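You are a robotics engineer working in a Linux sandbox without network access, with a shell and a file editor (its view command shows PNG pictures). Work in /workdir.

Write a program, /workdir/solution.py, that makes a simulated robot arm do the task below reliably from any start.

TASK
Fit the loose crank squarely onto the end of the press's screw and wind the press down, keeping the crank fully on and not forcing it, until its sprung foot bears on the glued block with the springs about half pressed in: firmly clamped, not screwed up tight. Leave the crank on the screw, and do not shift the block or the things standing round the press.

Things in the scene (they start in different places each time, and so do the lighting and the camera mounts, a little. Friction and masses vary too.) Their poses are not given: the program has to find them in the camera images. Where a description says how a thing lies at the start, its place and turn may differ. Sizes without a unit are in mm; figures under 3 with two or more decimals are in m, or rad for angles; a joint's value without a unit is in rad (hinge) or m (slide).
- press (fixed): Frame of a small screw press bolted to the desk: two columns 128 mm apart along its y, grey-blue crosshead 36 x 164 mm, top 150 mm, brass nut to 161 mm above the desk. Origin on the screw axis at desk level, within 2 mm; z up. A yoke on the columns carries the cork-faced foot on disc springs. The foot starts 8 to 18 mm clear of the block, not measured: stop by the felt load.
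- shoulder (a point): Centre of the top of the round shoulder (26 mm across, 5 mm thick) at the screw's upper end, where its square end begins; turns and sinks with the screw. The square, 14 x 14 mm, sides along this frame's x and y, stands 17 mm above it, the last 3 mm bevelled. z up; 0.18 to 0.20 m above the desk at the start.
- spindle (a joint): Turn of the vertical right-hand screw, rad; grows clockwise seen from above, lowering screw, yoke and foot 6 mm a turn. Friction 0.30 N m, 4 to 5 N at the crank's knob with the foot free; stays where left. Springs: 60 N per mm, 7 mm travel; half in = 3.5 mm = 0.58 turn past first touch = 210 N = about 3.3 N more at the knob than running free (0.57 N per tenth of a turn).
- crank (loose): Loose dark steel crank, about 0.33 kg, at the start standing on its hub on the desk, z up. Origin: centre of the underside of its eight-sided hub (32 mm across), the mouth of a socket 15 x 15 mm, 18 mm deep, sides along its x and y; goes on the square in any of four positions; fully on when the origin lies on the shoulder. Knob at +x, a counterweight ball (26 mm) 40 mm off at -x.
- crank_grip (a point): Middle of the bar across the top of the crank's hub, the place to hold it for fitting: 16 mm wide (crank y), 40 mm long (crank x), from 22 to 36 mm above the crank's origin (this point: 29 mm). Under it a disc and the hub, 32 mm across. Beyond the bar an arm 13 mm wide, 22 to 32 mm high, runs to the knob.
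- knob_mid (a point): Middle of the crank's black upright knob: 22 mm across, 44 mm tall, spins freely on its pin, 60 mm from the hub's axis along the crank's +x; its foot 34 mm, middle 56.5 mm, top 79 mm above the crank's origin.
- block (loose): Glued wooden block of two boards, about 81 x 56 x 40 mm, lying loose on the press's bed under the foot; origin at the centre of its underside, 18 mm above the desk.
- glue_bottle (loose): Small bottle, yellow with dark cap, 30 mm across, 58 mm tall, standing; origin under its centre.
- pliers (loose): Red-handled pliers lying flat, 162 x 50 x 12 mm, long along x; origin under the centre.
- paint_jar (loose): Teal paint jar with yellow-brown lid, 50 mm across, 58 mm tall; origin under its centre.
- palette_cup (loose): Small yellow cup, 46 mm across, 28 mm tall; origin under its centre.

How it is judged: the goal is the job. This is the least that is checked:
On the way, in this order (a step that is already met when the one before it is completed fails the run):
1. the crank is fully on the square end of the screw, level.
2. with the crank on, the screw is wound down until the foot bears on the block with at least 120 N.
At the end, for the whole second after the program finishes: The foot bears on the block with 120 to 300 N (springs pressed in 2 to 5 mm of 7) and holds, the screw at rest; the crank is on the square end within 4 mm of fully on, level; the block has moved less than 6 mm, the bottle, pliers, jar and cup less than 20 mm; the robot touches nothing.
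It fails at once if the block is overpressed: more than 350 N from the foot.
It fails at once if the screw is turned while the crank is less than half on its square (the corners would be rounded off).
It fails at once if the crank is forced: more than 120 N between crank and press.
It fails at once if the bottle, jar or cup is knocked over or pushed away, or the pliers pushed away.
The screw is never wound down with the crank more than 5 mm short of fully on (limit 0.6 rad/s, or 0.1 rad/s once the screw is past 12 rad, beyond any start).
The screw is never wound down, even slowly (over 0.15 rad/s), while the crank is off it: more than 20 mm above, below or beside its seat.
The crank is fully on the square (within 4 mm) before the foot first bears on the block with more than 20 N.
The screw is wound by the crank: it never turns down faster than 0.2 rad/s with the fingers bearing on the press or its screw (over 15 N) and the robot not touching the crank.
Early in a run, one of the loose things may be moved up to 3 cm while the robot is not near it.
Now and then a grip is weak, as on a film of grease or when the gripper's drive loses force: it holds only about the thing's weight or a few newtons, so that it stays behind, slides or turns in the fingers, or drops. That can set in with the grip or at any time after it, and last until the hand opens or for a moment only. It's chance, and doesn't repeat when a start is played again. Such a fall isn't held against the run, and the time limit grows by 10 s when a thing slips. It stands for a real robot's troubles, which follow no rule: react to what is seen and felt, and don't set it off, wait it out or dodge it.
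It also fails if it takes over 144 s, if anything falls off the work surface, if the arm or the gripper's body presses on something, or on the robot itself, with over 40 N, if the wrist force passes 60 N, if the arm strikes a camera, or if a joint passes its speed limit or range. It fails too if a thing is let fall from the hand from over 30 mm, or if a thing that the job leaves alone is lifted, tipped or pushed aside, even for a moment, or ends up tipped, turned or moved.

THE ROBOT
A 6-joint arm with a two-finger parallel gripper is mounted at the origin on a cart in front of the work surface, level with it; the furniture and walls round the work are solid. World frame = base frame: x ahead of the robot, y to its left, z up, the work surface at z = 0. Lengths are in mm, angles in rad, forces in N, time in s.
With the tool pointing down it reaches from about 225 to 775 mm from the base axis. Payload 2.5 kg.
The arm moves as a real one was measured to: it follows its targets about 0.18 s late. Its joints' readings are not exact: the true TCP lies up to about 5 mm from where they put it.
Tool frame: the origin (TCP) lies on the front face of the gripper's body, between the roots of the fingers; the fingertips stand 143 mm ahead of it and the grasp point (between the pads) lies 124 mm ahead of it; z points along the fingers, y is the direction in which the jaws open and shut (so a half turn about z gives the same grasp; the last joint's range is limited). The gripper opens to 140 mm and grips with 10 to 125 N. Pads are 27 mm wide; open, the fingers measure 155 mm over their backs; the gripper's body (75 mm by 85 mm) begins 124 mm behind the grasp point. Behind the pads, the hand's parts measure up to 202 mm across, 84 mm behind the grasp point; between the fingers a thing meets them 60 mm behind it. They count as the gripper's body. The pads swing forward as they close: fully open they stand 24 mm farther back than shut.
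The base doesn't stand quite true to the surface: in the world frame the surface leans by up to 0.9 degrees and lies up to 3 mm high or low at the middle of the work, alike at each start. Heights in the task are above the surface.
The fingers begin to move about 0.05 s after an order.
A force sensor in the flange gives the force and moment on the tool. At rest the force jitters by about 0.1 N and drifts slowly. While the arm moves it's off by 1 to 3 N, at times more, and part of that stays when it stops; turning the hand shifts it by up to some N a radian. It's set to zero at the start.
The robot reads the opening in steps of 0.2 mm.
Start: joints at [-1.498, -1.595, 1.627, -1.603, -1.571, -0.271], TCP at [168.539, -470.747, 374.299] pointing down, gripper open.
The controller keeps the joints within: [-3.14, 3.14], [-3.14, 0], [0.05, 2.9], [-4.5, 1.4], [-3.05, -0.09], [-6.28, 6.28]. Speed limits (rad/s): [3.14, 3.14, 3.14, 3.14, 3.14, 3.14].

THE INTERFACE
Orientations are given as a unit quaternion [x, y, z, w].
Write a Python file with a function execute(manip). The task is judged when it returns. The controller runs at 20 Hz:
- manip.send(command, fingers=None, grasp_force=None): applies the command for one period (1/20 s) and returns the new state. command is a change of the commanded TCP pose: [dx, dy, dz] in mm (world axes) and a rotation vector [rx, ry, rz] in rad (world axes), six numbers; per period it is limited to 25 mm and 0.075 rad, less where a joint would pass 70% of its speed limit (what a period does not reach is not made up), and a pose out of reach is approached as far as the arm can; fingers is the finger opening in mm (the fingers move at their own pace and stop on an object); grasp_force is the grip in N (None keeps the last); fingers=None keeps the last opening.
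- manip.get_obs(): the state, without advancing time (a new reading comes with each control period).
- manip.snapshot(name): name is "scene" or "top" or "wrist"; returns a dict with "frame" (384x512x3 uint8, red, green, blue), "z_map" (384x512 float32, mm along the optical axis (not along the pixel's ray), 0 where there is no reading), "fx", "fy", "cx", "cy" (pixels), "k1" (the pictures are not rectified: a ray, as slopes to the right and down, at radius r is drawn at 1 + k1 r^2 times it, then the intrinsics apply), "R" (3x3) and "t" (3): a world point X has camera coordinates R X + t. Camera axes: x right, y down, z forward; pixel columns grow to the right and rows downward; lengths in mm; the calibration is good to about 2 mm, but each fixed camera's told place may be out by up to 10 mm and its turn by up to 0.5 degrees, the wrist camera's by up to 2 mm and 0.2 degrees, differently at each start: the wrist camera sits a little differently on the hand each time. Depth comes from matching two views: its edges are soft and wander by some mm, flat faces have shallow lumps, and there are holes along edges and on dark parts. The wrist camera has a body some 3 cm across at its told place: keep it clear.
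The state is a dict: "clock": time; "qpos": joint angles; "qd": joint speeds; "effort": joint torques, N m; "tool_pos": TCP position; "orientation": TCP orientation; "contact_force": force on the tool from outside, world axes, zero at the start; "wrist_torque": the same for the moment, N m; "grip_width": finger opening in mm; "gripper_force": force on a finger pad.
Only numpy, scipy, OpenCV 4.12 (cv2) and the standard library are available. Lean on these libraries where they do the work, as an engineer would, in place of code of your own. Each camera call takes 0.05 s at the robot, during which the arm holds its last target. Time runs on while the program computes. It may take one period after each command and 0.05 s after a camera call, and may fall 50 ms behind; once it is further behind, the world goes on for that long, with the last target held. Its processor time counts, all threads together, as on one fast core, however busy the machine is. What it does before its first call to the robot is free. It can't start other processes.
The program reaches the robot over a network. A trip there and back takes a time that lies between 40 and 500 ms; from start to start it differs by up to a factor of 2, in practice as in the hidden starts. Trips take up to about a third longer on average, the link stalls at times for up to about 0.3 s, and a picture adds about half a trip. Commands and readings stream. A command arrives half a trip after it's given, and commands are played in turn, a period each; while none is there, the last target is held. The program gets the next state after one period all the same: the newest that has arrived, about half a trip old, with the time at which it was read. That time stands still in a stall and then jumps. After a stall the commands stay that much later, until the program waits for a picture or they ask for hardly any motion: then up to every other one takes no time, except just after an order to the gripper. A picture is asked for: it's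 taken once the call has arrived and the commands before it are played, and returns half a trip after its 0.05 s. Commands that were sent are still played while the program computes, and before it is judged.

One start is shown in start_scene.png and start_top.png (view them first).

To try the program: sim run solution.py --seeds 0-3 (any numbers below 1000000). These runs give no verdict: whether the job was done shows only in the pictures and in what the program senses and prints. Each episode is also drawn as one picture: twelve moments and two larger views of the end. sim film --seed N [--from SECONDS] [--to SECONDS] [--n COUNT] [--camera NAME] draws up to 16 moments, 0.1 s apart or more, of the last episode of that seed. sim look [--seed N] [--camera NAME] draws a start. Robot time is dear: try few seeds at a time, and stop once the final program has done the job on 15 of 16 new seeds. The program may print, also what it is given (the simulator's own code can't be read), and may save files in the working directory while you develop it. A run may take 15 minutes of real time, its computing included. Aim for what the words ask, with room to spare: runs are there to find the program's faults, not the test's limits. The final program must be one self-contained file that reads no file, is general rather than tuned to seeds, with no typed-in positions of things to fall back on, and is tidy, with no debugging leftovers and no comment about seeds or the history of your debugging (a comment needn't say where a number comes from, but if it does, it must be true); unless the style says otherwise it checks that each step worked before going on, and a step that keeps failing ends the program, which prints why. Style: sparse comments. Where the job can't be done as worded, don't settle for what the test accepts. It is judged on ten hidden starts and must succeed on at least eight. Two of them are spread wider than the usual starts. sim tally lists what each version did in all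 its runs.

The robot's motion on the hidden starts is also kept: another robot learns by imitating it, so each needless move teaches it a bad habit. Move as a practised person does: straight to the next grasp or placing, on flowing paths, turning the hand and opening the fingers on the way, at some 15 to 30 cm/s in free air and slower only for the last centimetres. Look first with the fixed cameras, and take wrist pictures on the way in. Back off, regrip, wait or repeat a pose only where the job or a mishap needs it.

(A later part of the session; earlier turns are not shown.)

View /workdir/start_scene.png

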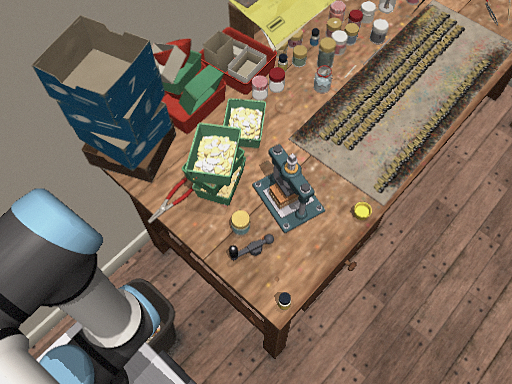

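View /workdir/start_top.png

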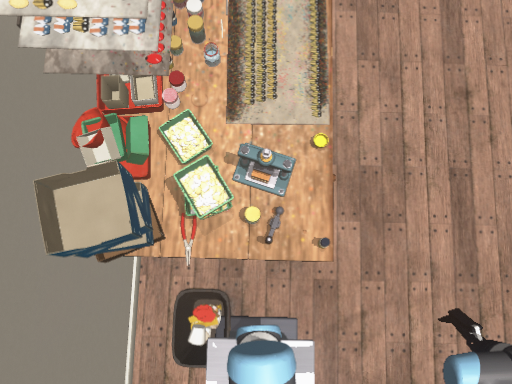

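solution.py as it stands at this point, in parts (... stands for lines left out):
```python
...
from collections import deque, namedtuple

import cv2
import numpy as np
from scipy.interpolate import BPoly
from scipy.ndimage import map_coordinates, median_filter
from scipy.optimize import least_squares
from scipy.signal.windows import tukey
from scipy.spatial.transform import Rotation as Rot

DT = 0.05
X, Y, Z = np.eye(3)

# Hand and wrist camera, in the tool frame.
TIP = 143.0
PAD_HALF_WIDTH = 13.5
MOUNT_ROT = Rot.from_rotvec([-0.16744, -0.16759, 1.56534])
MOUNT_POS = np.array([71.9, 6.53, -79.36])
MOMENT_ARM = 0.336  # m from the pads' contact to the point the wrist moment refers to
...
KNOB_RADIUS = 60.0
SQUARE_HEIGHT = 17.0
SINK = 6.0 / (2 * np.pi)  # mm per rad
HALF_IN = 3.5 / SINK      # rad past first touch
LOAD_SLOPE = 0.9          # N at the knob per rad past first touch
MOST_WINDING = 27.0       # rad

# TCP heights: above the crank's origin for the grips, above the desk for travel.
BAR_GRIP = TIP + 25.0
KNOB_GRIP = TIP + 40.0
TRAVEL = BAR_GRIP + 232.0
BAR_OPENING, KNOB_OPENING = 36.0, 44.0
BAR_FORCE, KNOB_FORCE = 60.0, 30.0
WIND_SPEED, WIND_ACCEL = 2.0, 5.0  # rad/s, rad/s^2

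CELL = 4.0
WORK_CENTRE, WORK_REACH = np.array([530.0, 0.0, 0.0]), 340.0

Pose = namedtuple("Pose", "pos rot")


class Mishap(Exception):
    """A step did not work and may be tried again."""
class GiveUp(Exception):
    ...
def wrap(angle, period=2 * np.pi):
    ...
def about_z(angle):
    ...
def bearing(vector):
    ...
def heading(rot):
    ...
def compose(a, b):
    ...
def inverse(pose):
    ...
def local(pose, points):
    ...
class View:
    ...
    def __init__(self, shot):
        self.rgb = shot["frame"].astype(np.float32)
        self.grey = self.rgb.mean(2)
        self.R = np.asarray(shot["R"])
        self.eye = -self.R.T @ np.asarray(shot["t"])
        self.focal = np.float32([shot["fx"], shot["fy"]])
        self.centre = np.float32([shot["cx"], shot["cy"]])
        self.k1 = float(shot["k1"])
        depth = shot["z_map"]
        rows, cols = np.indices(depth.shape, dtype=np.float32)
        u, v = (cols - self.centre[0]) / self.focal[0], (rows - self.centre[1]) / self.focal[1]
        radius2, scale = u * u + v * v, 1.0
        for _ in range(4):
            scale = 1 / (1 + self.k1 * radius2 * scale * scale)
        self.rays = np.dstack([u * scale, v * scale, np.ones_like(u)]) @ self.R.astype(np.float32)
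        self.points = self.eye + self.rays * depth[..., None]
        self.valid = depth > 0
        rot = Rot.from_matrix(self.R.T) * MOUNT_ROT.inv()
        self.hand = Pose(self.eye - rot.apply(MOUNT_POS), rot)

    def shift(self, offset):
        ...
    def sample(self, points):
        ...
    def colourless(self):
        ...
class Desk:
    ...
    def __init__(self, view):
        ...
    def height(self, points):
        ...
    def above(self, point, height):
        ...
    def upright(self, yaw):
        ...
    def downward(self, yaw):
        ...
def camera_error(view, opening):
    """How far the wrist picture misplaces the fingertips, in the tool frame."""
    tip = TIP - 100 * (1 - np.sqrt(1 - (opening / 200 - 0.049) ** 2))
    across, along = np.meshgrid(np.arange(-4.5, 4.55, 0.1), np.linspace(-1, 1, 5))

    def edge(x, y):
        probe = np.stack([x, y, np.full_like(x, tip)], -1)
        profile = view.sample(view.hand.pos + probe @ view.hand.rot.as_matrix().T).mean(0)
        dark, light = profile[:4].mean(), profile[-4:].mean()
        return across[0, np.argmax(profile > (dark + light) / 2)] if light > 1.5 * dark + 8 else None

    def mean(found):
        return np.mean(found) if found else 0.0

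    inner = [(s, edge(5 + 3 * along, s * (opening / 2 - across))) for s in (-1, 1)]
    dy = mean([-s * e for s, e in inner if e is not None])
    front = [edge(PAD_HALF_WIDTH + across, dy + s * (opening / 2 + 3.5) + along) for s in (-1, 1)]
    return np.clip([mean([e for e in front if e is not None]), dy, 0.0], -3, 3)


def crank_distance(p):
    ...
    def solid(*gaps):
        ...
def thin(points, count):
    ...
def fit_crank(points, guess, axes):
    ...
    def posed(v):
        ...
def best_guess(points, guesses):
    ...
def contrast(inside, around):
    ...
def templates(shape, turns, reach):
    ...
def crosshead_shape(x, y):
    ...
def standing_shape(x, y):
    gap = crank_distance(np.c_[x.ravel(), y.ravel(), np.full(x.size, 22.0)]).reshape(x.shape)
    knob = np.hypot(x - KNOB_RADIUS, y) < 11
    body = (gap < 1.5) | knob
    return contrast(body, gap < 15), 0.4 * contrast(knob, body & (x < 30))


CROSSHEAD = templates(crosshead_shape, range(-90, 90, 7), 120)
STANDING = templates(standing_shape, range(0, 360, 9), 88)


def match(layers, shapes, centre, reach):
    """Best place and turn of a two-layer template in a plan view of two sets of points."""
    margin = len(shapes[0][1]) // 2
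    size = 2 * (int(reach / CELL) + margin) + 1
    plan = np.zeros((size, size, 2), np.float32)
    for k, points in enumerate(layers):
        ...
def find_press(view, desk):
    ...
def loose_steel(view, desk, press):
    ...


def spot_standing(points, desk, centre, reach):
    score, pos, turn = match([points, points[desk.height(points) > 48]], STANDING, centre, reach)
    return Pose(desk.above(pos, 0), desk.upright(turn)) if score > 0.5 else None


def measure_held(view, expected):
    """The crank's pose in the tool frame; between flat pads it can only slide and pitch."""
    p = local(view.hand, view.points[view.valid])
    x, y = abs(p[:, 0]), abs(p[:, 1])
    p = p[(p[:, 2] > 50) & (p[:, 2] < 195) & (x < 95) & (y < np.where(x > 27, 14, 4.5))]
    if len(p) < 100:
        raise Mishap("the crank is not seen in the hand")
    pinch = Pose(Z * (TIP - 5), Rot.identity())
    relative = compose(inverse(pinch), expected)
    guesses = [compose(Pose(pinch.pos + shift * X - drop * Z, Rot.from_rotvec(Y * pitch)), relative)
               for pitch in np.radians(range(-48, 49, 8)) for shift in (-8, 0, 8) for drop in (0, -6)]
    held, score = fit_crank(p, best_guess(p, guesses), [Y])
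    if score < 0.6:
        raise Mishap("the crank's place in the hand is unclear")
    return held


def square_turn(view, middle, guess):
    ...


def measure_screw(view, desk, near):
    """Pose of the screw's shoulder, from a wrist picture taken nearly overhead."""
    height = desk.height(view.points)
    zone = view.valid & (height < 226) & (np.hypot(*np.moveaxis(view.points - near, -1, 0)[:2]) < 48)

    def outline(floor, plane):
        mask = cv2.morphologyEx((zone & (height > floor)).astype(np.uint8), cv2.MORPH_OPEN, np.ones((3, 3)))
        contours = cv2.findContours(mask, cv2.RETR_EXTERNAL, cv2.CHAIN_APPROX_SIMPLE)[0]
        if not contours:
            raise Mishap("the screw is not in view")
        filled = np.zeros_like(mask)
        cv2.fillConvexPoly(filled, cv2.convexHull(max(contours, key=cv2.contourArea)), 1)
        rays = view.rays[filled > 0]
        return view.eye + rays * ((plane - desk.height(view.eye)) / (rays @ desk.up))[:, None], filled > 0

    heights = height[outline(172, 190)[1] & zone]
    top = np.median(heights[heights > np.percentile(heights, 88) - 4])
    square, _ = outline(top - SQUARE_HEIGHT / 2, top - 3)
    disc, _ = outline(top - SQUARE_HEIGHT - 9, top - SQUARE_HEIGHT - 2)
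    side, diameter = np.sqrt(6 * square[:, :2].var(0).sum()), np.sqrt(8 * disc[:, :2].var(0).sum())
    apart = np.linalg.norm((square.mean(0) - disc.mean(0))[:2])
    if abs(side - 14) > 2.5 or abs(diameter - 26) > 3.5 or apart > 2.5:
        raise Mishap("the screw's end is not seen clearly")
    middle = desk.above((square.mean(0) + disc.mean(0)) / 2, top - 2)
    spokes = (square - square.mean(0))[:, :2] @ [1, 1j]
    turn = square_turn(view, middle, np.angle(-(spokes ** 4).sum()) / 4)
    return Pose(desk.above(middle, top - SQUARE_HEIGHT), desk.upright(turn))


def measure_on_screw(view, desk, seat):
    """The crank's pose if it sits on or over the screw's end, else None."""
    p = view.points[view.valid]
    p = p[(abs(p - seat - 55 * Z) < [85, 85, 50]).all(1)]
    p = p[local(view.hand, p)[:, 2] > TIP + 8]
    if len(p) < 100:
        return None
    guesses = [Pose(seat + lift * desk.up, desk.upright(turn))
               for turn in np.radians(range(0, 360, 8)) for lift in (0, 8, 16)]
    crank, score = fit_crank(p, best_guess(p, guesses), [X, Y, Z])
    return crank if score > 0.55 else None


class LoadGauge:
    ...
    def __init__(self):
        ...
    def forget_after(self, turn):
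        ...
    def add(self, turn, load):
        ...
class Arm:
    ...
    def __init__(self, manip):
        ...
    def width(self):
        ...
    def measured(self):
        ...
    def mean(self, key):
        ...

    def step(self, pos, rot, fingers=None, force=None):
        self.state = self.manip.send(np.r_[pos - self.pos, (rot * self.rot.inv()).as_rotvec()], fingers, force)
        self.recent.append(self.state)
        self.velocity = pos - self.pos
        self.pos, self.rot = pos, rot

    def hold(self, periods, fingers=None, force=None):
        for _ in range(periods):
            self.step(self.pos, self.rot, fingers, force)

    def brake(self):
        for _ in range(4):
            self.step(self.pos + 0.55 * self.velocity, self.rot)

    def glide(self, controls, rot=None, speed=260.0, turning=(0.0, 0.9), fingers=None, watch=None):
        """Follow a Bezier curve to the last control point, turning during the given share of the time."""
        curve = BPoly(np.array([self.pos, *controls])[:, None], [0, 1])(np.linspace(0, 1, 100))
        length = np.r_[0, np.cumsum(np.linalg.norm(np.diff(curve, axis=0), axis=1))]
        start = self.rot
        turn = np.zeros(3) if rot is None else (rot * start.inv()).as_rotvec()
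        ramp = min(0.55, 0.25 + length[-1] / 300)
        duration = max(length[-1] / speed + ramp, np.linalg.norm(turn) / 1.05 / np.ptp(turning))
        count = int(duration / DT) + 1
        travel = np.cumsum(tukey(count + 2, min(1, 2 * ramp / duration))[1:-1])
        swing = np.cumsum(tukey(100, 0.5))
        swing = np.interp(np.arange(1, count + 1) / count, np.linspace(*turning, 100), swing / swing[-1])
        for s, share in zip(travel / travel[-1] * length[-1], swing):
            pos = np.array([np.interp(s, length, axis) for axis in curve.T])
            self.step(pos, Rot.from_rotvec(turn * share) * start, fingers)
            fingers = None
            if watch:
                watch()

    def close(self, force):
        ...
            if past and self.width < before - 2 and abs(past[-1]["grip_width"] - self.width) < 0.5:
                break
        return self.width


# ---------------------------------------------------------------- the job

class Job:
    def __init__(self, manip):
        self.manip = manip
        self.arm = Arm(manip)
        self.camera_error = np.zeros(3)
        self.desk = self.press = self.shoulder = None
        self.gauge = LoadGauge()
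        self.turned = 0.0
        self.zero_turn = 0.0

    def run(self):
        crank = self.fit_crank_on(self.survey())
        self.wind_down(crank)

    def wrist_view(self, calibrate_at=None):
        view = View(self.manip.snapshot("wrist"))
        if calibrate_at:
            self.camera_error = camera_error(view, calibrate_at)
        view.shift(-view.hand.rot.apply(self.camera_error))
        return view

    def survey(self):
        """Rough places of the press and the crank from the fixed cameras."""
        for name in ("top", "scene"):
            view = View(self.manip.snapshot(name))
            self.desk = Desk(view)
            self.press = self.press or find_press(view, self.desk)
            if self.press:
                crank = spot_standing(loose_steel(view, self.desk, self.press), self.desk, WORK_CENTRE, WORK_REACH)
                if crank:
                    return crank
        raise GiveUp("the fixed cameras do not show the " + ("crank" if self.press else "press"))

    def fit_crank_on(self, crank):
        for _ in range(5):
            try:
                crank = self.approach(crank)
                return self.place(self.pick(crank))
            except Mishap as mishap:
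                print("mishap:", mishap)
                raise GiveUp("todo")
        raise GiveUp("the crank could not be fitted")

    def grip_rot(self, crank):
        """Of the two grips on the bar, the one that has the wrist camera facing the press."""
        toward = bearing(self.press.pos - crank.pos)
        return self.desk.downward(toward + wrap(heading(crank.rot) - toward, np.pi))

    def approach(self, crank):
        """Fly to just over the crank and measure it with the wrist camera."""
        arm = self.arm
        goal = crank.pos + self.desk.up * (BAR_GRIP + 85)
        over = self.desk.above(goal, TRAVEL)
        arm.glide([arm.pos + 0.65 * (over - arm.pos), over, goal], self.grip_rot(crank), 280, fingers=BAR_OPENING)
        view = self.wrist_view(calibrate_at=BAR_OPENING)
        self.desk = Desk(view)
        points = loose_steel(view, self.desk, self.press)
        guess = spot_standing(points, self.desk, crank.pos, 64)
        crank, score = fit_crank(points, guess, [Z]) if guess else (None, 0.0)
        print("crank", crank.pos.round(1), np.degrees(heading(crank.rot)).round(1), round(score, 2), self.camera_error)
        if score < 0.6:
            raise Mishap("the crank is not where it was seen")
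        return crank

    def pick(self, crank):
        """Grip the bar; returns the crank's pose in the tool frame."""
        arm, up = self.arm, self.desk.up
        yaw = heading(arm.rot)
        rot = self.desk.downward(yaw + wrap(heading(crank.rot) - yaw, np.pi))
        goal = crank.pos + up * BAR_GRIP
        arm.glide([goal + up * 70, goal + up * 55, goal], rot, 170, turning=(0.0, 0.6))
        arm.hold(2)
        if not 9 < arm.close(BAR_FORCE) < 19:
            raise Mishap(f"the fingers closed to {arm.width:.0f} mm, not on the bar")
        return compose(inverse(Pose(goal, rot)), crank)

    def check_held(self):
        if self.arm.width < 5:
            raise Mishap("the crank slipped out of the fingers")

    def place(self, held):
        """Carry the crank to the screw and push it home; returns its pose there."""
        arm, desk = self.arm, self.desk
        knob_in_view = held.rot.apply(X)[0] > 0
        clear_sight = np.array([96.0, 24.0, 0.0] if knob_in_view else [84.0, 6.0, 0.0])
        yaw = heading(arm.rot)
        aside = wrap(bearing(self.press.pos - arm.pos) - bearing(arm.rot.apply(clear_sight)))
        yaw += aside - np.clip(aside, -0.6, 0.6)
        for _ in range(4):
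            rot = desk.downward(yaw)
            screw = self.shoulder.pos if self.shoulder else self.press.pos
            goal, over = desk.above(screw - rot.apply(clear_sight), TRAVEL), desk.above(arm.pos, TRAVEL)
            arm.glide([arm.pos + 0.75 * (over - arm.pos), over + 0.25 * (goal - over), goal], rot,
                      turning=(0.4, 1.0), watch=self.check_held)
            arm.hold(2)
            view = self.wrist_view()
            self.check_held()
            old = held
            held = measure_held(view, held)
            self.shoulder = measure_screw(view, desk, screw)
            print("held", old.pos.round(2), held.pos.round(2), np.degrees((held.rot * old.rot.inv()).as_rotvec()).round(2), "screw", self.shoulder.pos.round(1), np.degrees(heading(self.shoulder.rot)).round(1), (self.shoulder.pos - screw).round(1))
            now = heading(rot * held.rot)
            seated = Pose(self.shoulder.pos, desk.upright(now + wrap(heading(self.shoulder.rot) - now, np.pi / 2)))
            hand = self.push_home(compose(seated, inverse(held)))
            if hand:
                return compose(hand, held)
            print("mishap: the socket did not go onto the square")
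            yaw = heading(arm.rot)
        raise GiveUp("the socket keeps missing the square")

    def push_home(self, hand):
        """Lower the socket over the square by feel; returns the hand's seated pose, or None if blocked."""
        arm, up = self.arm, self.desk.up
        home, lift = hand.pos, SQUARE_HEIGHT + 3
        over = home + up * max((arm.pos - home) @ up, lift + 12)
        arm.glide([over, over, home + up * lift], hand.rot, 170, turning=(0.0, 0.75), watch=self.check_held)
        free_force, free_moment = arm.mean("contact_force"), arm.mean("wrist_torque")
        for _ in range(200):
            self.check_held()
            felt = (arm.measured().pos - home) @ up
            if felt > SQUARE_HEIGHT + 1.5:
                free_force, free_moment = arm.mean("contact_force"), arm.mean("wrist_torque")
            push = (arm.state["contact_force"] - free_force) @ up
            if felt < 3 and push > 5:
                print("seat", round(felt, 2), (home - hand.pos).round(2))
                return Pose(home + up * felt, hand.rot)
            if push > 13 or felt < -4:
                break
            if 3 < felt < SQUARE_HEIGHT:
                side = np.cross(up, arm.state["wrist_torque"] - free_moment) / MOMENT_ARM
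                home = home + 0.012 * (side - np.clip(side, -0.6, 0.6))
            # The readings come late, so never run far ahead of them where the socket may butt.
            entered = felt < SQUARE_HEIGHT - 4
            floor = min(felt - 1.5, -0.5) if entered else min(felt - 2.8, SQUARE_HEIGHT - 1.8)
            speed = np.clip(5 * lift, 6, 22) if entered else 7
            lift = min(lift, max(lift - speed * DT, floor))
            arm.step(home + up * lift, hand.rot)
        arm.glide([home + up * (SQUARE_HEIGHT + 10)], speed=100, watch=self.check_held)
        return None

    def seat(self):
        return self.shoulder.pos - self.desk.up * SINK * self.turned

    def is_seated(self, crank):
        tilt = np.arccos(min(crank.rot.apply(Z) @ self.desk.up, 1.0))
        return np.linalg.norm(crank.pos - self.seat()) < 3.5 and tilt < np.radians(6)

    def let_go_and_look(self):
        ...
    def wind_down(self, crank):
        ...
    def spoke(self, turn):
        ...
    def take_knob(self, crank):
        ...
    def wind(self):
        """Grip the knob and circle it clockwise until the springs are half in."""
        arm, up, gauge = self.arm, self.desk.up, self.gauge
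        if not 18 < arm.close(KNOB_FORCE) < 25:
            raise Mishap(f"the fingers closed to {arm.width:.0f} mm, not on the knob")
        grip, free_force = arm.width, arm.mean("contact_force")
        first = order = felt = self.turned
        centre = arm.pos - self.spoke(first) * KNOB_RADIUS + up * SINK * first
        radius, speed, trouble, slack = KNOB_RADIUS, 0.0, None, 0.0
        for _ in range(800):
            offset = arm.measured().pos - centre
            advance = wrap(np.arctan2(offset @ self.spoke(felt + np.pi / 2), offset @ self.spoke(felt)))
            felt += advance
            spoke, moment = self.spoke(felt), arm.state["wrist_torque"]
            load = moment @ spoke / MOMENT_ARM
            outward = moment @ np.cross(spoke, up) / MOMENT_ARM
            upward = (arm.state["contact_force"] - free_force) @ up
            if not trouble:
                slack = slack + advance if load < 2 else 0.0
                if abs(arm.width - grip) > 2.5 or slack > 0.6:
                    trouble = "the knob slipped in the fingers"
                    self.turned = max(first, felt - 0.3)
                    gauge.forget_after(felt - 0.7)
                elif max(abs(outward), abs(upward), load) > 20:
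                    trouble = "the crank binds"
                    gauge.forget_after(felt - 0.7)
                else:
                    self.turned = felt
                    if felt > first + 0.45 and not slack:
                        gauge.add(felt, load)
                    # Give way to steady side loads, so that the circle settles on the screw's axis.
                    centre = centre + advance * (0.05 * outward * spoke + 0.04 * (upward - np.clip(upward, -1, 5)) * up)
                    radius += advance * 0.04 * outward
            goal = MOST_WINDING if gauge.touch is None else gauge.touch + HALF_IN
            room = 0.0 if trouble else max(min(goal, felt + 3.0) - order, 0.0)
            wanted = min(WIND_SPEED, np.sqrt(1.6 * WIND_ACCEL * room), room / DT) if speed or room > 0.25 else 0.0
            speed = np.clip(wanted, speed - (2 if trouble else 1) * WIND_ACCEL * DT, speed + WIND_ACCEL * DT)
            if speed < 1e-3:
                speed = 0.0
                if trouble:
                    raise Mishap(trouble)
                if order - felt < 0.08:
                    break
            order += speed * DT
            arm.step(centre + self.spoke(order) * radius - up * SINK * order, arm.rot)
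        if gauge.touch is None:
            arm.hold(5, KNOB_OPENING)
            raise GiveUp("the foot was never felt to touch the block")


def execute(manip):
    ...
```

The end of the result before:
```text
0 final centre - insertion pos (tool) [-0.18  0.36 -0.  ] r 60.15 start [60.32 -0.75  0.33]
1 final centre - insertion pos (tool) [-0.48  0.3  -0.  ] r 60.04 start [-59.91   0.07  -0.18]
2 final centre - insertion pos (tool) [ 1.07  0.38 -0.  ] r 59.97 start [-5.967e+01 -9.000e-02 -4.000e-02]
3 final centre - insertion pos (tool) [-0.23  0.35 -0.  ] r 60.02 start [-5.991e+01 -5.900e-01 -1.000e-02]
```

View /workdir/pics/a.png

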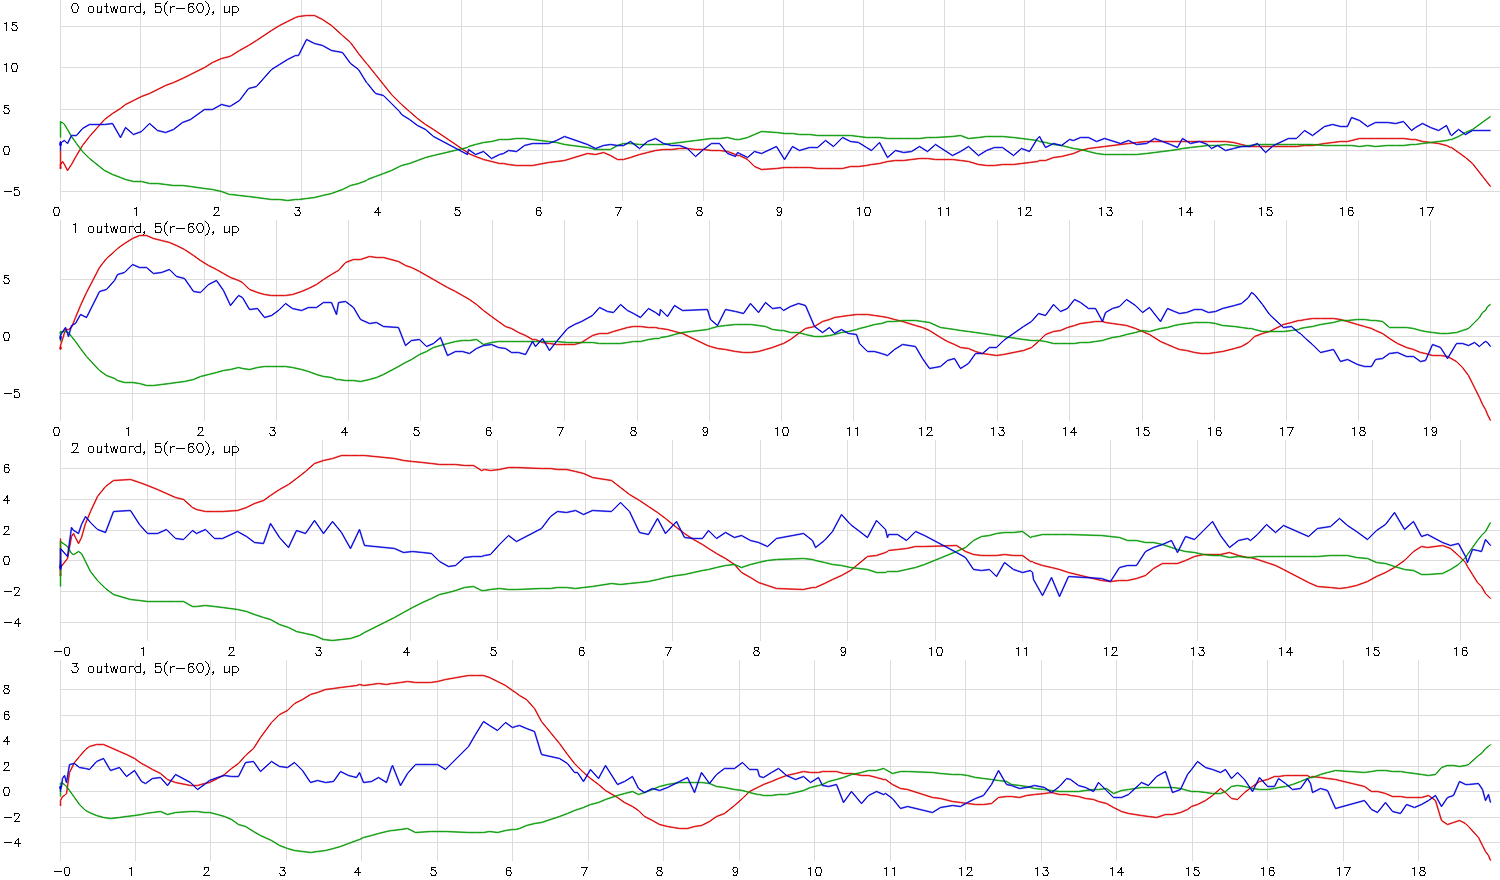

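```bash
cd /workdir; python3 - <<'E'
s=open('solution.py').read()
def rep(a,b,n=1):
    global s
    assert s.count(a)==n,(a,s.count(a))
    s=s.replace(a,b)
rep("arm.step(centre + self.spoke(order) * radius - up * SINK * order, arm.rot)",
    "arm.step(centre + self.spoke(order) * (radius + CORNER_CUT * speed ** 2) - up * SINK * order, arm.rot)")
rep("WIND_SPEED, WIND_ACCEL = 2.0, 5.0  # rad/s, rad/s^2\n","WIND_SPEED, WIND_ACCEL = 2.0, 5.0  # rad/s, rad/s^2\nCORNER_CUT = 0.28  # mm per (rad/s)^2 by which the lagging arm shrinks the circle\n")
rep("load) > 20:","load) > 25:")
rep("""        arm.hold(2)
        if not 9 <""","""        arm.hold(4)
        if not 9 <""")
rep('''CROSSHEAD = templates''','''def lying_shape(side):
    def shape(x, y):
        p = np.c_[x.ravel(), np.zeros(x.size), 27 + side * y.ravel()]
        gap = crank_distance(p).reshape(x.shape)
        return contrast(gap < 1.5, gap < 15), -0.4 * (gap < 1.5) / (gap < 1.5).sum()
    return shape


CROSSHEAD = templates''')
rep('''range(0, 360, 9), 88)
''','''range(0, 360, 9), 88)
LYING = {side: templates(lying_shape(side), range(0, 360, 12), 96) for side in (-1, 1)}
''')
rep('''def measure_held(''','''def find_fallen(view, desk, press, centre, reach):
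    """The crank's pose, standing, leaning or on its side, or None."""
    points = loose_steel(view, desk, press)
    guesses = [spot_standing(points, desk, centre, reach)]
    for side, shapes in LYING.items():
        _, pos, turn = match([points, points[desk.height(points) > 48]], shapes, centre, reach)
        rot = desk.upright(turn) * Rot.from_rotvec(-side * X * np.pi / 2)
        guesses.append(Pose(desk.above(pos, 14) - rot.apply(27 * Z), rot))
    fits = [fit_crank(points, guess, [X, Y, Z]) for guess in guesses if guess]
    crank, score = max(fits, key=lambda fit: fit[1])
    print("fallen", [round(f[1], 2) for f in fits], crank.pos.round(1), crank.rot.as_euler("xyz", degrees=True).round())
    return crank if score > 0.55 else None


def measure_held(''')
rep('''                raise GiveUp("todo")
        raise GiveUp("the crank could not be fitted")
''','''                crank = self.search()
                raise GiveUp("todo")
        raise GiveUp("the crank could not be fitted")

    def search(self):
        """Find the crank again after losing it."""
        arm, desk = self.arm, self.desk
        lost_at = arm.measured().pos
        arm.brake()
        rot = desk.downward(heading(arm.rot))
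        goal = desk.above(lost_at - rot.apply(30 * X), TRAVEL + 20)
        arm.glide([desk.above(arm.pos, TRAVEL + 20), goal], rot, fingers=140.0)
        arm.hold(10)
        for name in ("wrist", "scene", "top"):
            view = View(self.manip.snapshot(name))
            crank = find_fallen(view, desk, self.press, lost_at, 260)
        return crank
''')
open('solution.py','w').write(s)
E
cat > drop.py <<'E'
exec(open('/workdir/dev.py').read())
def execute(m):
    st={}
    o=m.get_obs();k=int(abs(o['qpos'][0])*1e6)%3
    def hook(r,c,f,g):
        M=dict(r.L['marks'][::-1]);n=len(r.L['log'])
        if 'place' in M:
            if 'at' not in st:
                st['at']=M['place']+int(np.random.default_rng(int(abs(r.job.press.pos[0])*1000)).integers(10,30));print('drop step',st['at']-M['place'])
            if n==st['at']: f=19.;print('drop at',r.job.arm.pos.round())
            if n==st['at']+4: f=0.
        return c,f,g
    run(m,hook)
E
sim run drop.py --seeds 5-8
```

```text
seed 5: ran (14.34 s, 1.07 s of it while the program computed)
  peaks (forces smoothed over 0.04 s; joint_speed as a share of its limit): {'wrist_N': 9.41, 'joint_speed': 0.25}
  printed:
    crank [449.9 108.6  -0.6] -38.3 0.98 [3.   1.95 0.  ]
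    drop step 21
    drop at [475.  69. 355.]
    mishap: the crank slipped out of the fingers
    fallen [np.float64(0.6), np.float64(0.5), np.float64(0.95)] [508.8  73.6  18.9] [-98.  -3. -56.]
    fallen [np.float64(0.51), np.float64(0.0), np.float64(0.75)] [505.1  74.   21.5] [-98.   0. -55.]
    fallen [np.float64(0.35), np.float64(0.37)] [728.  222.   31.2] [-97.  -1. -27.]
    stopped: todo
    saved 6 [('approach', 0.7), ('pick', 4.6), ('place', 6.5), ('search', 8.3)]
seed 6: ran (14.27 s, 1.07 s of it while the program computed)
  peaks (forces smoothed over 0.04 s; joint_speed as a share of its limit): {'wrist_N': 9.5, 'joint_speed': 0.28}
  printed:
    crank [ 4.729e+02 -2.940e+01 -3.000e-01] -160.9 0.97 [1.3  1.85 0.  ]
    drop step 29
    drop at [595. -38. 399.]
    mishap: the crank's place in the hand is unclear
    fallen [np.float64(0.59), np.float64(0.94), np.float64(0.54)] [423.1 -92.7  18. ] [100.  -4.  19.]
    fallen [np.float64(0.0), np.float64(0.76), np.float64(0.45)] [422.  -82.6  21.4] [100.  -5.  17.]
    fallen [np.float64(0.0), np.float64(0.0)] [416.4 -92.1  15.8] [79. -5. 17.]
    stopped: todo
    saved 5 [('approach', 0.6), ('pick', 4.1), ('place', 6.0), ('search', 8.6)]
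seed 7: ran (12.78 s, 1.07 s of it while the program computed)
  peaks (forces smoothed over 0.04 s; joint_speed as a share of its limit): {'wrist_N': 9.08, 'joint_speed': 0.22}
  printed:
    crank [490.4 -37.7  -1.6] 7.6 0.97 [1.45 0.85 0.  ]
    drop step 11
    drop at [491. -38. 238.]
    mishap: the crank slipped out of the fingers
    fallen [np.float64(0.93), np.float64(0.81), np.float64(0.82)] [495.  -38.2  -1.9] [-2. -1.  7.]
    fallen [np.float64(0.65), np.float64(0.54), np.float64(0.61)] [488.7 -32.2  -5.8] [-6. -2.  6.]
    fallen [np.float64(0.29), np.float64(0.0)] [726.4 214.2  29.1] [ 93.  -2. 100.]
    stopped: todo
    saved 4 [('approach', 0.7), ('pick', 4.2), ('place', 6.1), ('search', 7.3)]
seed 8: ran (16.08 s, 1.07 s of it while the program computed)
  peaks (forces smoothed over 0.04 s; joint_speed as a share of its limit): {'wrist_N': 8.13, 'joint_speed': 0.29}
  printed:
    crank [507.1 -16.8  -0. ] -93.5 0.96 [1.2 0.8 0. ]
    drop step 21
    drop at [537. -25. 358.]
    mishap: the crank's place in the hand is unclear
    fallen [np.float64(0.95), np.float64(0.81), np.float64(0.81)] [ 5.509e+02 -4.700e+01  3.000e-01] [   2.    0. -111.]
    fallen [np.float64(0.56), np.float64(0.54), np.float64(0.6)] [535.1 -35.8  32.2] [-114.   -1. -113.]
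    fallen [np.float64(0.35), np.float64(0.0)] [790.3 202.5  34.7] [ 101.   -3. -165.]
    stopped: todo
    saved 7 [('approach', 0.9), ('pick', 4.8), ('place', 7.1), ('search', 9.8)]
seed 5 drawn, picture: /workdir/pics/film_12_5.png
seed 6 drawn, picture: /workdir/pics/film_12_6.png
seed 7 drawn, picture: /workdir/pics/film_12_7.png
seed 8 drawn, picture: /workdir/pics/film_12_8.png
4 run
```

```bash
cd /workdir; python3 - <<'E'
import pickle,cv2,numpy as np
rows=[]
for i in(6,5,4,7):
    L=pickle.load(open(f'data/d{i}.pkl','rb'));P=L['pics'];rows.append(np.hstack([p[1]['frame'][...,::-1] for p in (P[1],P[-3],P[-2])]))
cv2.imwrite('pics/a.png',np.vstack(rows))
E
```

View /workdir/pics/a.png

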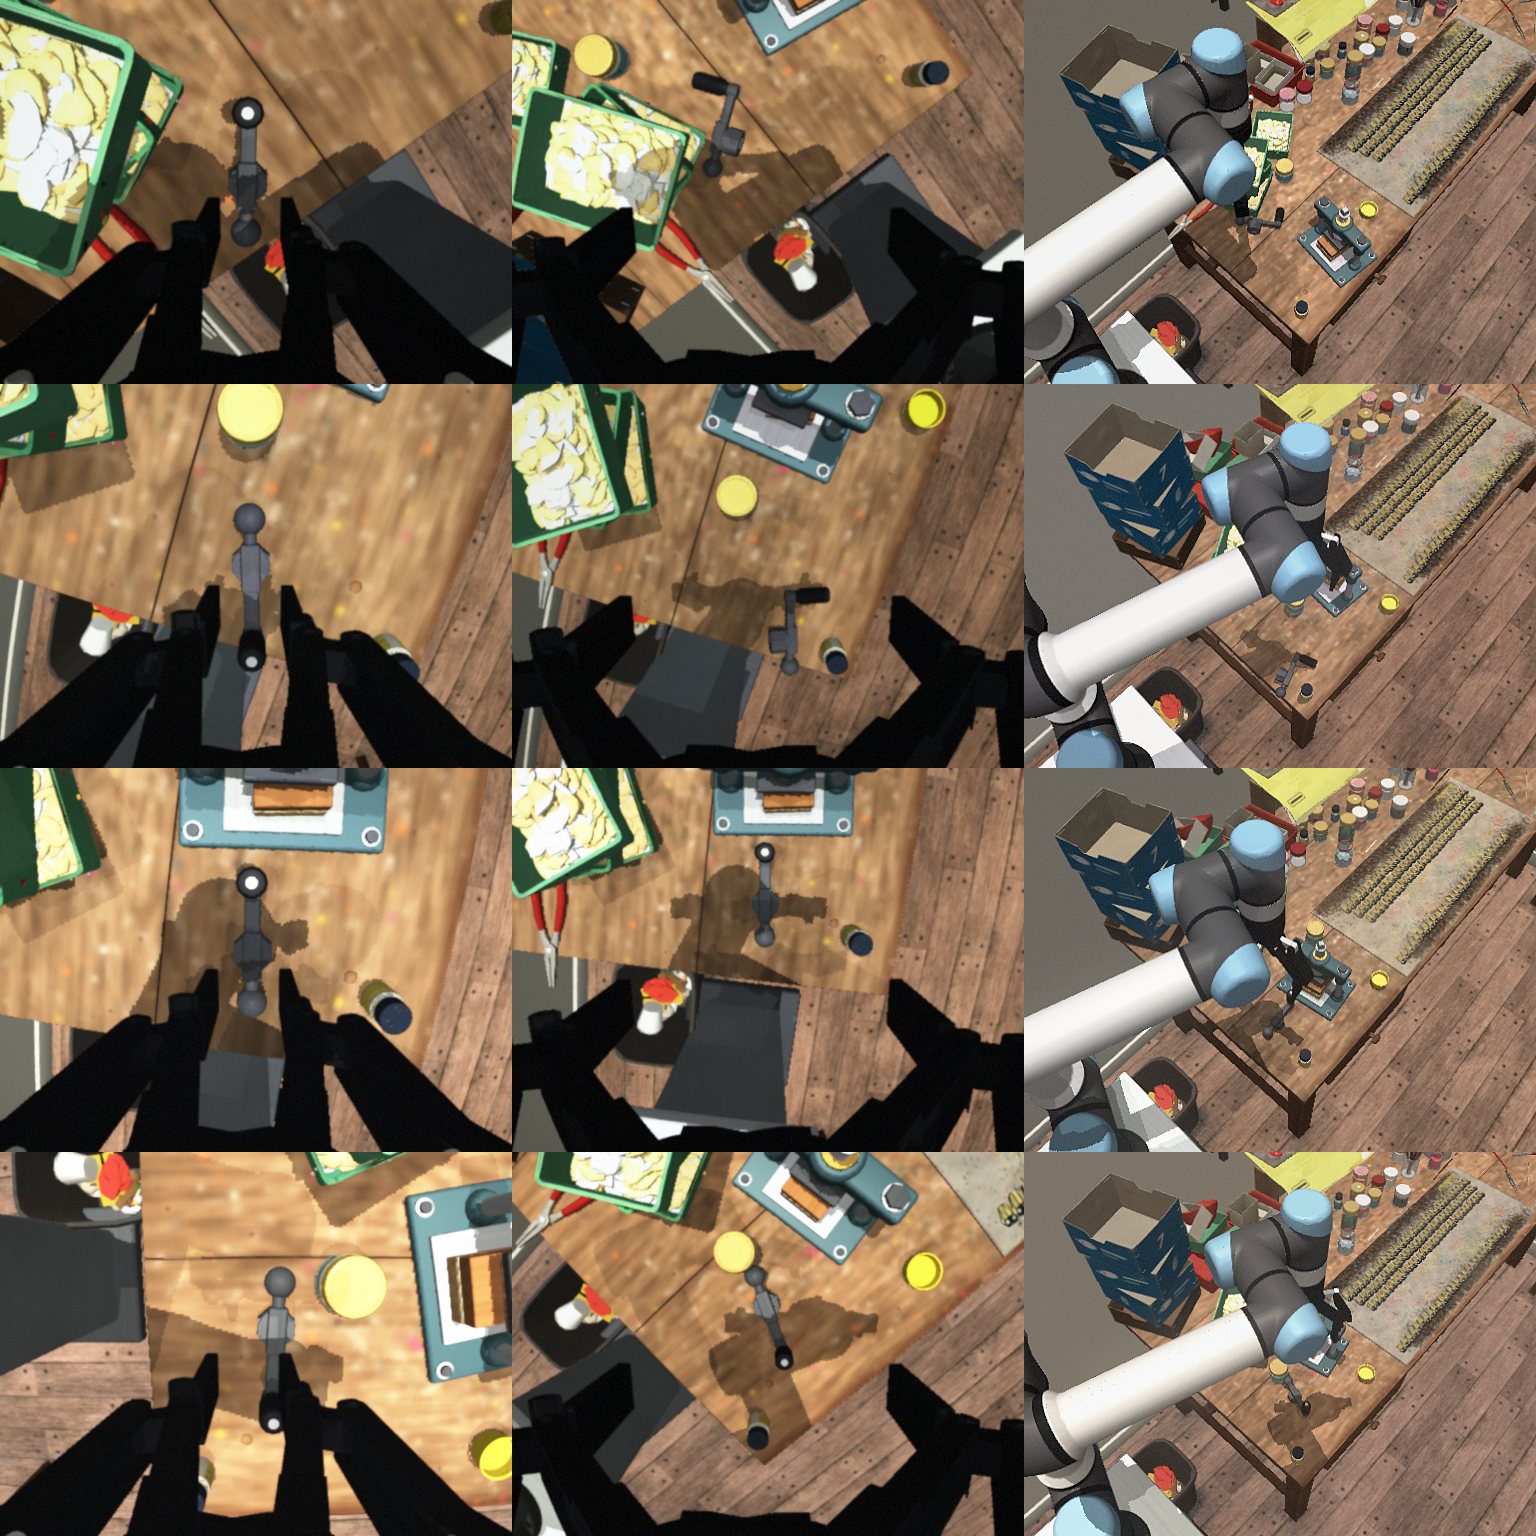

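```bash
cd /workdir; python3 - <<'E'
s=open('solution.py').read()
def rep(a,b,n=1):
    global s
    assert s.count(a)==n,(a,s.count(a))
    s=s.replace(a,b)
def between(a,b,new):
    global s
    i=s.index(a);j=s.index(b,i);s=s[:i]+new+s[j:]
rep("from scipy.spatial.transform","from scipy.spatial import cKDTree\nfrom scipy.spatial.transform")
rep("np.arange(-4.5, 4.55, 0.1)","np.arange(-5.0, 5.05, 0.1)")
rep("dy, 0.0], -3, 3)","dy, 0.0], -4, 4)")
rep("BAR_FORCE, KNOB_FORCE = 60.0, 30.0","BAR_FORCE, KNOB_FORCE, LIFT_FORCE = 60.0, 30.0, 110.0")
rep("CELL = 4.0\n","""# A toppled crank is lifted by its knob and stood up with the hand leaning out to the robot's right.
PINCH = np.array([KNOB_RADIUS, 0.0, 58.0])
PINCH_REACH = TIP - 8.0
LEAN, LEAN_TOWARD = np.radians(73), -Y

CELL = 4.0
""")
rep('''    print("fallen", [round(f[1], 2) for f in fits], crank.pos.round(1), crank.rot.as_euler("xyz", degrees=True).round())
    return crank if score > 0.55 else None
''','''    print("fallen", [round(f[1], 2) for f in fits], crank.pos.round(1), crank.rot.as_euler("xyz", degrees=True).round())
    return crank if score > 0.62 else None


def clear_spot(view, desk, crank):
    """The place on the desk with most room for the crank and the leaning hand."""
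    height = cv2.medianBlur(np.where(view.valid, desk.height(view.points), 0).astype(np.float32), 5)[::2, ::2]
    points, rays = view.points[::2, ::2], view.rays[::2, ::2]
    on_plane = view.eye - rays * (desk.height(view.eye) / (rays @ desk.up))[..., None]
    taken = (abs(height) > 8) & (np.linalg.norm(on_plane - WORK_CENTRE, axis=-1) < 500)
    taken[taken] = crank_distance(local(crank, points[taken])) > 25
    spots = WORK_CENTRE[:2] + np.mgrid[-100:101:10, -170:171:10].reshape(2, -1).T
    corridor = spots[:, None] + np.arange(0, 401, 50)[:, None] * LEAN_TOWARD[:2]
    room = np.minimum(cKDTree(on_plane[taken][:, :2]).query(spots)[0],
                      cKDTree(points[taken & (height > 75)][:, :2]).query(corridor)[0].min(1) - 30)
    return desk.above(np.r_[spots[room.argmax()], 0], 0)
''')
rep('''        raise Mishap("the crank is not seen in the hand")''','''        return None''')
rep('''    if score < 0.6:
        raise Mishap("the crank's place in the hand is unclear")
    return held
''','''    return held if score > 0.6 else None
''')
rep("between flat pads it can only slide and pitch.","between flat pads it can only slide and pitch. None if unclear.")
rep('''        if not contours:
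            raise Mishap("the screw is not in view")
        filled = np.zeros_like(mask)
        cv2.fillConvexPoly(filled, cv2.convexHull(max(contours, key=cv2.contourArea)), 1)
        rays = view.rays[filled > 0]
        return view.eye + rays * ((plane - desk.height(view.eye)) / (rays @ desk.up))[:, None], filled > 0

    heights = height[outline(172, 190)[1] & zone]
''','''        if contours:
            cv2.fillConvexPoly(mask, cv2.convexHull(max(contours, key=cv2.contourArea)), 2)
        return mask == 2

    def on_plane(mask, plane):
        rays = view.rays[mask]
        return view.eye + rays * ((plane - desk.height(view.eye)) / (rays @ desk.up))[:, None]

    heights = height[outline(172) & zone]
    if len(heights) < 200:
        return None
''')
rep("def outline(floor, plane):","def outline(floor):")
rep('''    square, _ = outline(top - SQUARE_HEIGHT / 2, top - 3)
    disc, _ = outline(top - SQUARE_HEIGHT - 9, top - SQUARE_HEIGHT - 2)
''','''    square = on_plane(outline(top - SQUARE_HEIGHT / 2), top - 3)
    disc = on_plane(outline(top - SQUARE_HEIGHT - 9), top - SQUARE_HEIGHT - 2)
''')
rep('''    if abs(side - 14) > 2.5 or abs(diameter - 26) > 3.5 or apart > 2.5:
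        raise Mishap("the screw's end is not seen clearly")
''','''    if not (abs(side - 14) < 2.5 and abs(diameter - 26) < 3.5 and apart < 2.5):
        return None
''')
rep("taken nearly overhead.","taken nearly overhead. None if unclear.")
rep('''    def hold(self, periods''','''    def look(self, camera):
        view = View(self.manip.snapshot(camera))
        self.state = self.manip.get_obs()
        return view

    def hold(self, periods''')
rep('''        ramp = min(0.55''','''        if abs(self.state["qpos"][5] - turn[2]) > 5.4 and abs(turn[2]) > 1:
            turn = turn * (1 - 2 * np.pi / np.linalg.norm(turn))  # the long way round spares the last joint
        ramp = min(0.55''')
between("class Job:","    def check_held(self):",'''class Job:
    def __init__(self, manip):
        self.arm = Arm(manip)
        self.camera_error = np.zeros(3)
        self.desk = self.press = self.shoulder = self.first_sight = None
        self.gauge = LoadGauge()
        self.zero_turn = self.turned = 0.0

    def run(self):
        self.wind_down(self.fit_crank_on(self.survey()))

    def wrist_view(self, calibrate=False):
        view = self.arm.look("wrist")
        if calibrate:
            self.camera_error = camera_error(view, self.arm.width)
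        view.shift(-view.hand.rot.apply(self.camera_error))
        return view

    def tilt(self, crank):
        return np.degrees(np.arccos(np.clip(crank.rot.apply(Z) @ self.desk.up, -1, 1)))

    def survey(self):
        """Rough places of the press and the crank from the fixed cameras."""
        for camera in ("top", "scene"):
            view = self.arm.look(camera)
            self.desk = Desk(view)
            self.press = self.press or find_press(view, self.desk)
            if self.press:
                crank = spot_standing(loose_steel(view, self.desk, self.press), self.desk, WORK_CENTRE, WORK_REACH)
                if crank:
                    self.first_sight = view, self.desk, crank
                    return crank
        raise GiveUp("the fixed cameras do not show the " + ("crank" if self.press else "press"))

    def fit_crank_on(self, crank):
        """Get the crank fully onto the screw; returns its pose there."""
        for _ in range(6):
            try:
                if self.desk.height(crank.pos) < 150:
                    crank = self.approach(crank)
                if self.tilt(crank) < 45:
                    return self.place(self.pick(crank))
                crank = self.stand_up(crank)
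            except Mishap as mishap:
                print("mishap:", mishap)
                crank = self.search(crank)
                if self.is_seated(crank):
                    return crank
        raise GiveUp("the crank could not be fitted")

    def grip_pose(self, crank, facing):
        """The hand on the bar, its camera toward the given bearing, or on a toppled crank's knob."""
        x, y, z = crank.rot.as_matrix().T
        if self.tilt(crank) < 45:
            front, down = x * np.copysign(1, np.cos(bearing(x) - facing)), -z
            pos = crank.pos + z * BAR_GRIP
        else:
            front, down = z, -y * np.copysign(1, y @ self.desk.up)
            pos = crank.pos + crank.rot.apply(PINCH) - down * PINCH_REACH
        return Pose(pos, Rot.from_matrix(np.c_[front, np.cross(down, front), down]))

    def approach(self, crank):
        """Fly to just over the crank and measure it with the wrist camera."""
        arm = self.arm
        grip = self.grip_pose(crank, bearing(self.press.pos - crank.pos))
        goal = grip.pos + self.desk.up * 85
        cruise = max(self.desk.height(arm.pos), self.desk.height(goal)) + 0.4 * np.linalg.norm((goal - arm.pos)[:2])
        over = self.desk.above(goal, min(cruise, TRAVEL))
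        arm.glide([arm.pos + 0.65 * (over - arm.pos), over, goal], grip.rot, 280, fingers=BAR_OPENING)
        view = self.wrist_view(calibrate=True)
        if self.shoulder is None:
            self.desk = Desk(view)
        points = loose_steel(view, self.desk, self.press)
        guess = spot_standing(points, self.desk, crank.pos, 64)
        seen, score = fit_crank(points, guess, [Z]) if guess else (None, 0.0)
        if seen: print("crank", seen.pos.round(1), np.degrees(heading(seen.rot)).round(1), round(score, 2), self.camera_error)
        if score < 0.88 or self.tilt(crank) > 8:
            seen = find_fallen(view, self.desk, self.press, crank.pos, 100)
        if seen is None:
            raise Mishap("the crank is not where it was seen")
        return seen

    def take(self, crank, force, widths, part):
        arm, up = self.arm, self.desk.up
        grip = self.grip_pose(crank, heading(arm.rot))
        arm.glide([grip.pos + up * 70, grip.pos + up * 55, grip.pos], grip.rot, 170, (0.0, 0.6), BAR_OPENING)
        arm.hold(4)
        if not widths[0] < arm.close(force) < widths[1]:
            raise Mishap(f"the fingers closed to {arm.width:.0f} mm, not on the {part}")
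        return grip

    def pick(self, crank):
        """Grip the bar; returns the crank's pose in the tool frame."""
        return compose(inverse(self.take(crank, BAR_FORCE, (9, 19), "bar")), crank)

    def stand_up(self, crank):
        """Lift a toppled crank by its knob, swing the knob upright and set it down; returns its rough pose."""
        arm, desk, up = self.arm, self.desk, self.desk.up
        spot = desk.above(clear_spot(*self.first_sight), 0)
        self.take(crank, LIFT_FORCE, (12, 25), "knob")
        hanging = arm.pos - crank.rot.apply(95 * X) + up * 110
        arm.glide([arm.pos + up * 60, hanging], speed=150, watch=self.check_held)
        plumb = desk.downward(bearing(-LEAN_TOWARD))
        high = desk.above(spot, PINCH_REACH + 320)
        arm.glide([desk.above(arm.pos, PINCH_REACH + 320)] * 2 + [high], plumb, 200, (0.4, 1.0), watch=self.check_held)
        leaning = plumb * Rot.from_rotvec(Y * LEAN)
        rest = np.pi / 2 - LEAN
        pinch = spot + LEAN_TOWARD * 40 + up * (PINCH[2] * np.cos(rest) + (KNOB_RADIUS + 16) * np.sin(rest) + 1)
        goal = pinch - leaning.apply(Z * PINCH_REACH)
        arm.glide([goal + up * 300, goal + up * 170, goal], leaning, 140, (0.0, 0.65), watch=self.check_held)
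        arm.hold(8)
        arm.hold(10, 60.0)
        arm.glide([goal + up * 120, desk.above(spot, BAR_GRIP + 130)], plumb, 200, (0.25, 1.0))
        return Pose(spot, desk.upright(bearing(LEAN_TOWARD)))

    def search(self, crank):
        """Find the crank again after a mishap, given where it was last seen."""
        arm, desk = self.arm, self.desk
        lost_at = arm.measured().pos
        at_screw = self.shoulder and np.linalg.norm((lost_at - self.shoulder.pos)[:2]) < 45
        left_behind = np.linalg.norm(lost_at - self.grip_pose(crank, 0).pos) < 40
        arm.brake()
        if at_screw and desk.height(lost_at) > TIP + 150:
            crank = self.let_go_and_look()
            if crank:
                return crank
        elif left_behind:
            arm.hold(4, BAR_OPENING)
            return crank
        rot = desk.downward(heading(arm.rot))
        goal = desk.above(lost_at - rot.apply(20 * X), TRAVEL + 20)
        arm.glide([desk.above(arm.pos, TRAVEL + 20), goal], rot, turning=(0.3, 1.0))
        arm.hold(12, 140.0)
        for camera in ("wrist", "scene", "top"):
            view = self.wrist_view() if camera == "wrist" else arm.look(camera)
            crank = find_fallen(view, desk if camera == "wrist" else Desk(view), self.press, lost_at, 260)
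            if crank:
                return crank
        raise GiveUp("the crank is lost from sight")

''')
between("        for _ in range(4):\n            rot = desk.downward(yaw)","    def push_home",'''        for attempt in range(4):
            rot = desk.downward(yaw)
            screw = (self.shoulder or self.press).pos
            goal = desk.above(screw - rot.apply(clear_sight + attempt * 6 * (X + Y)), TRAVEL)
            over = desk.above(arm.pos, TRAVEL)
            arm.glide([arm.pos + 0.75 * (over - arm.pos), over + 0.25 * (goal - over), goal], rot,
                      turning=(0.4, 1.0), watch=self.check_held)
            arm.hold(2)
            view = self.wrist_view()
            self.check_held()
            in_hand, shoulder = measure_held(view, held), measure_screw(view, desk, screw)
            if not (in_hand and shoulder):
                print("mishap: no clear sight of the", "screw" if in_hand else "crank in the hand")
                continue
            print("held", held.pos.round(2), in_hand.pos.round(2), np.degrees((in_hand.rot * held.rot.inv()).as_rotvec()).round(2), "screw", shoulder.pos.round(1), np.degrees(heading(shoulder.rot)).round(1), (shoulder.pos - screw).round(1))
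            held, self.shoulder = in_hand, shoulder
            now = heading(rot * held.rot)
            seated = Pose(shoulder.pos, desk.upright(now + wrap(heading(shoulder.rot) - now, np.pi / 2)))
            hand = self.push_home(compose(seated, inverse(held)))
            if hand:
                return compose(hand, held)
            print("mishap: the socket butted against the square")
            yaw = heading(arm.rot)
        raise GiveUp("the socket could not be brought onto the square")

''')
rep('''            if push > 13 or felt < -4:
                break
''','''            if felt < -4 or (push > 13 and felt < SQUARE_HEIGHT / 2):
                raise Mishap("the crank did not seat at the expected height")
            if push > 13:
                break
''')
rep('''        tilt = np.arccos(min(crank.rot.apply(Z) @ self.desk.up, 1.0))
        return np.linalg.norm(crank.pos - self.seat()) < 3.5 and tilt < np.radians(6)
''','''        return bool(self.shoulder) and np.linalg.norm(crank.pos - self.seat()) < 3.5 and self.tilt(crank) < 6
''')
open('solution.py','w').write(s)
E
cat > t2.py <<'E'
from solution import *
import pickle,time
np.set_printoptions(precision=2,suppress=True,linewidth=200)
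ims=[]
for i in range(8):
    L=pickle.load(open(f'data/d{i}.pkl','rb'));V=View(L['pics'][0][1]);D=Desk(V);p=find_press(V,D);c=spot_standing(loose_steel(V,D,p),D,WORK_CENTRE,WORK_REACH)
    t=time.process_time();s=clear_spot(V,D,c);print(s,time.process_time()-t)
    im=L['pics'][0][1]['frame'][...,::-1].copy();q=V.R@(s-V.eye);uv=q[:2]/q[2]*V.focal+V.centre;cv2.circle(im,tuple(uv.astype(int).tolist()),20,(0,0,255));ims.append(cv2.resize(im[110:290,170:360],None,fx=2,fy=2))
    if i<4:
        V=View(L['pics'][2][1]);D=Desk(View(L['pics'][1][1]));print(measure_screw(V,D,p.pos).pos)
cv2.imwrite('pics/a.png',np.vstack([np.hstack(ims[:4]),np.hstack(ims[4:])]))
D=Desk(V);pl=D.downward(bearing(-LEAN_TOWARD));print((pl*Rot.from_rotvec(Y*LEAN)).as_matrix())
E
python3 t2.py
```

View /workdir/pics/a.png

```text
[470.01 -20.     2.28] 0.011868599000000035
[630.11 -86.27 191.73]
[ 549.97 -129.92   -7.08] 0.012510840000000023
[683.19 -13.45 194.07]
[509.96 -50.07   9.67] 0.011988509000000036
[675.44 -70.11 190.54]
[ 539.93 -139.9   -11.08] 0.011734558999999978
[676.23 -12.74 190.47]
[480.05 -29.96  -4.15] 0.012348698999999907
[ 530.   -110.      1.32] 0.013823440999999992
[469.98 -49.91  -7.93] 0.012102448999999904
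[ 590.   -140.01    2.52] 0.014186470999999923
[[-0.    1.    0.  ]
 [ 0.29 -0.    0.96]
 [ 0.96  0.   -0.29]]
```

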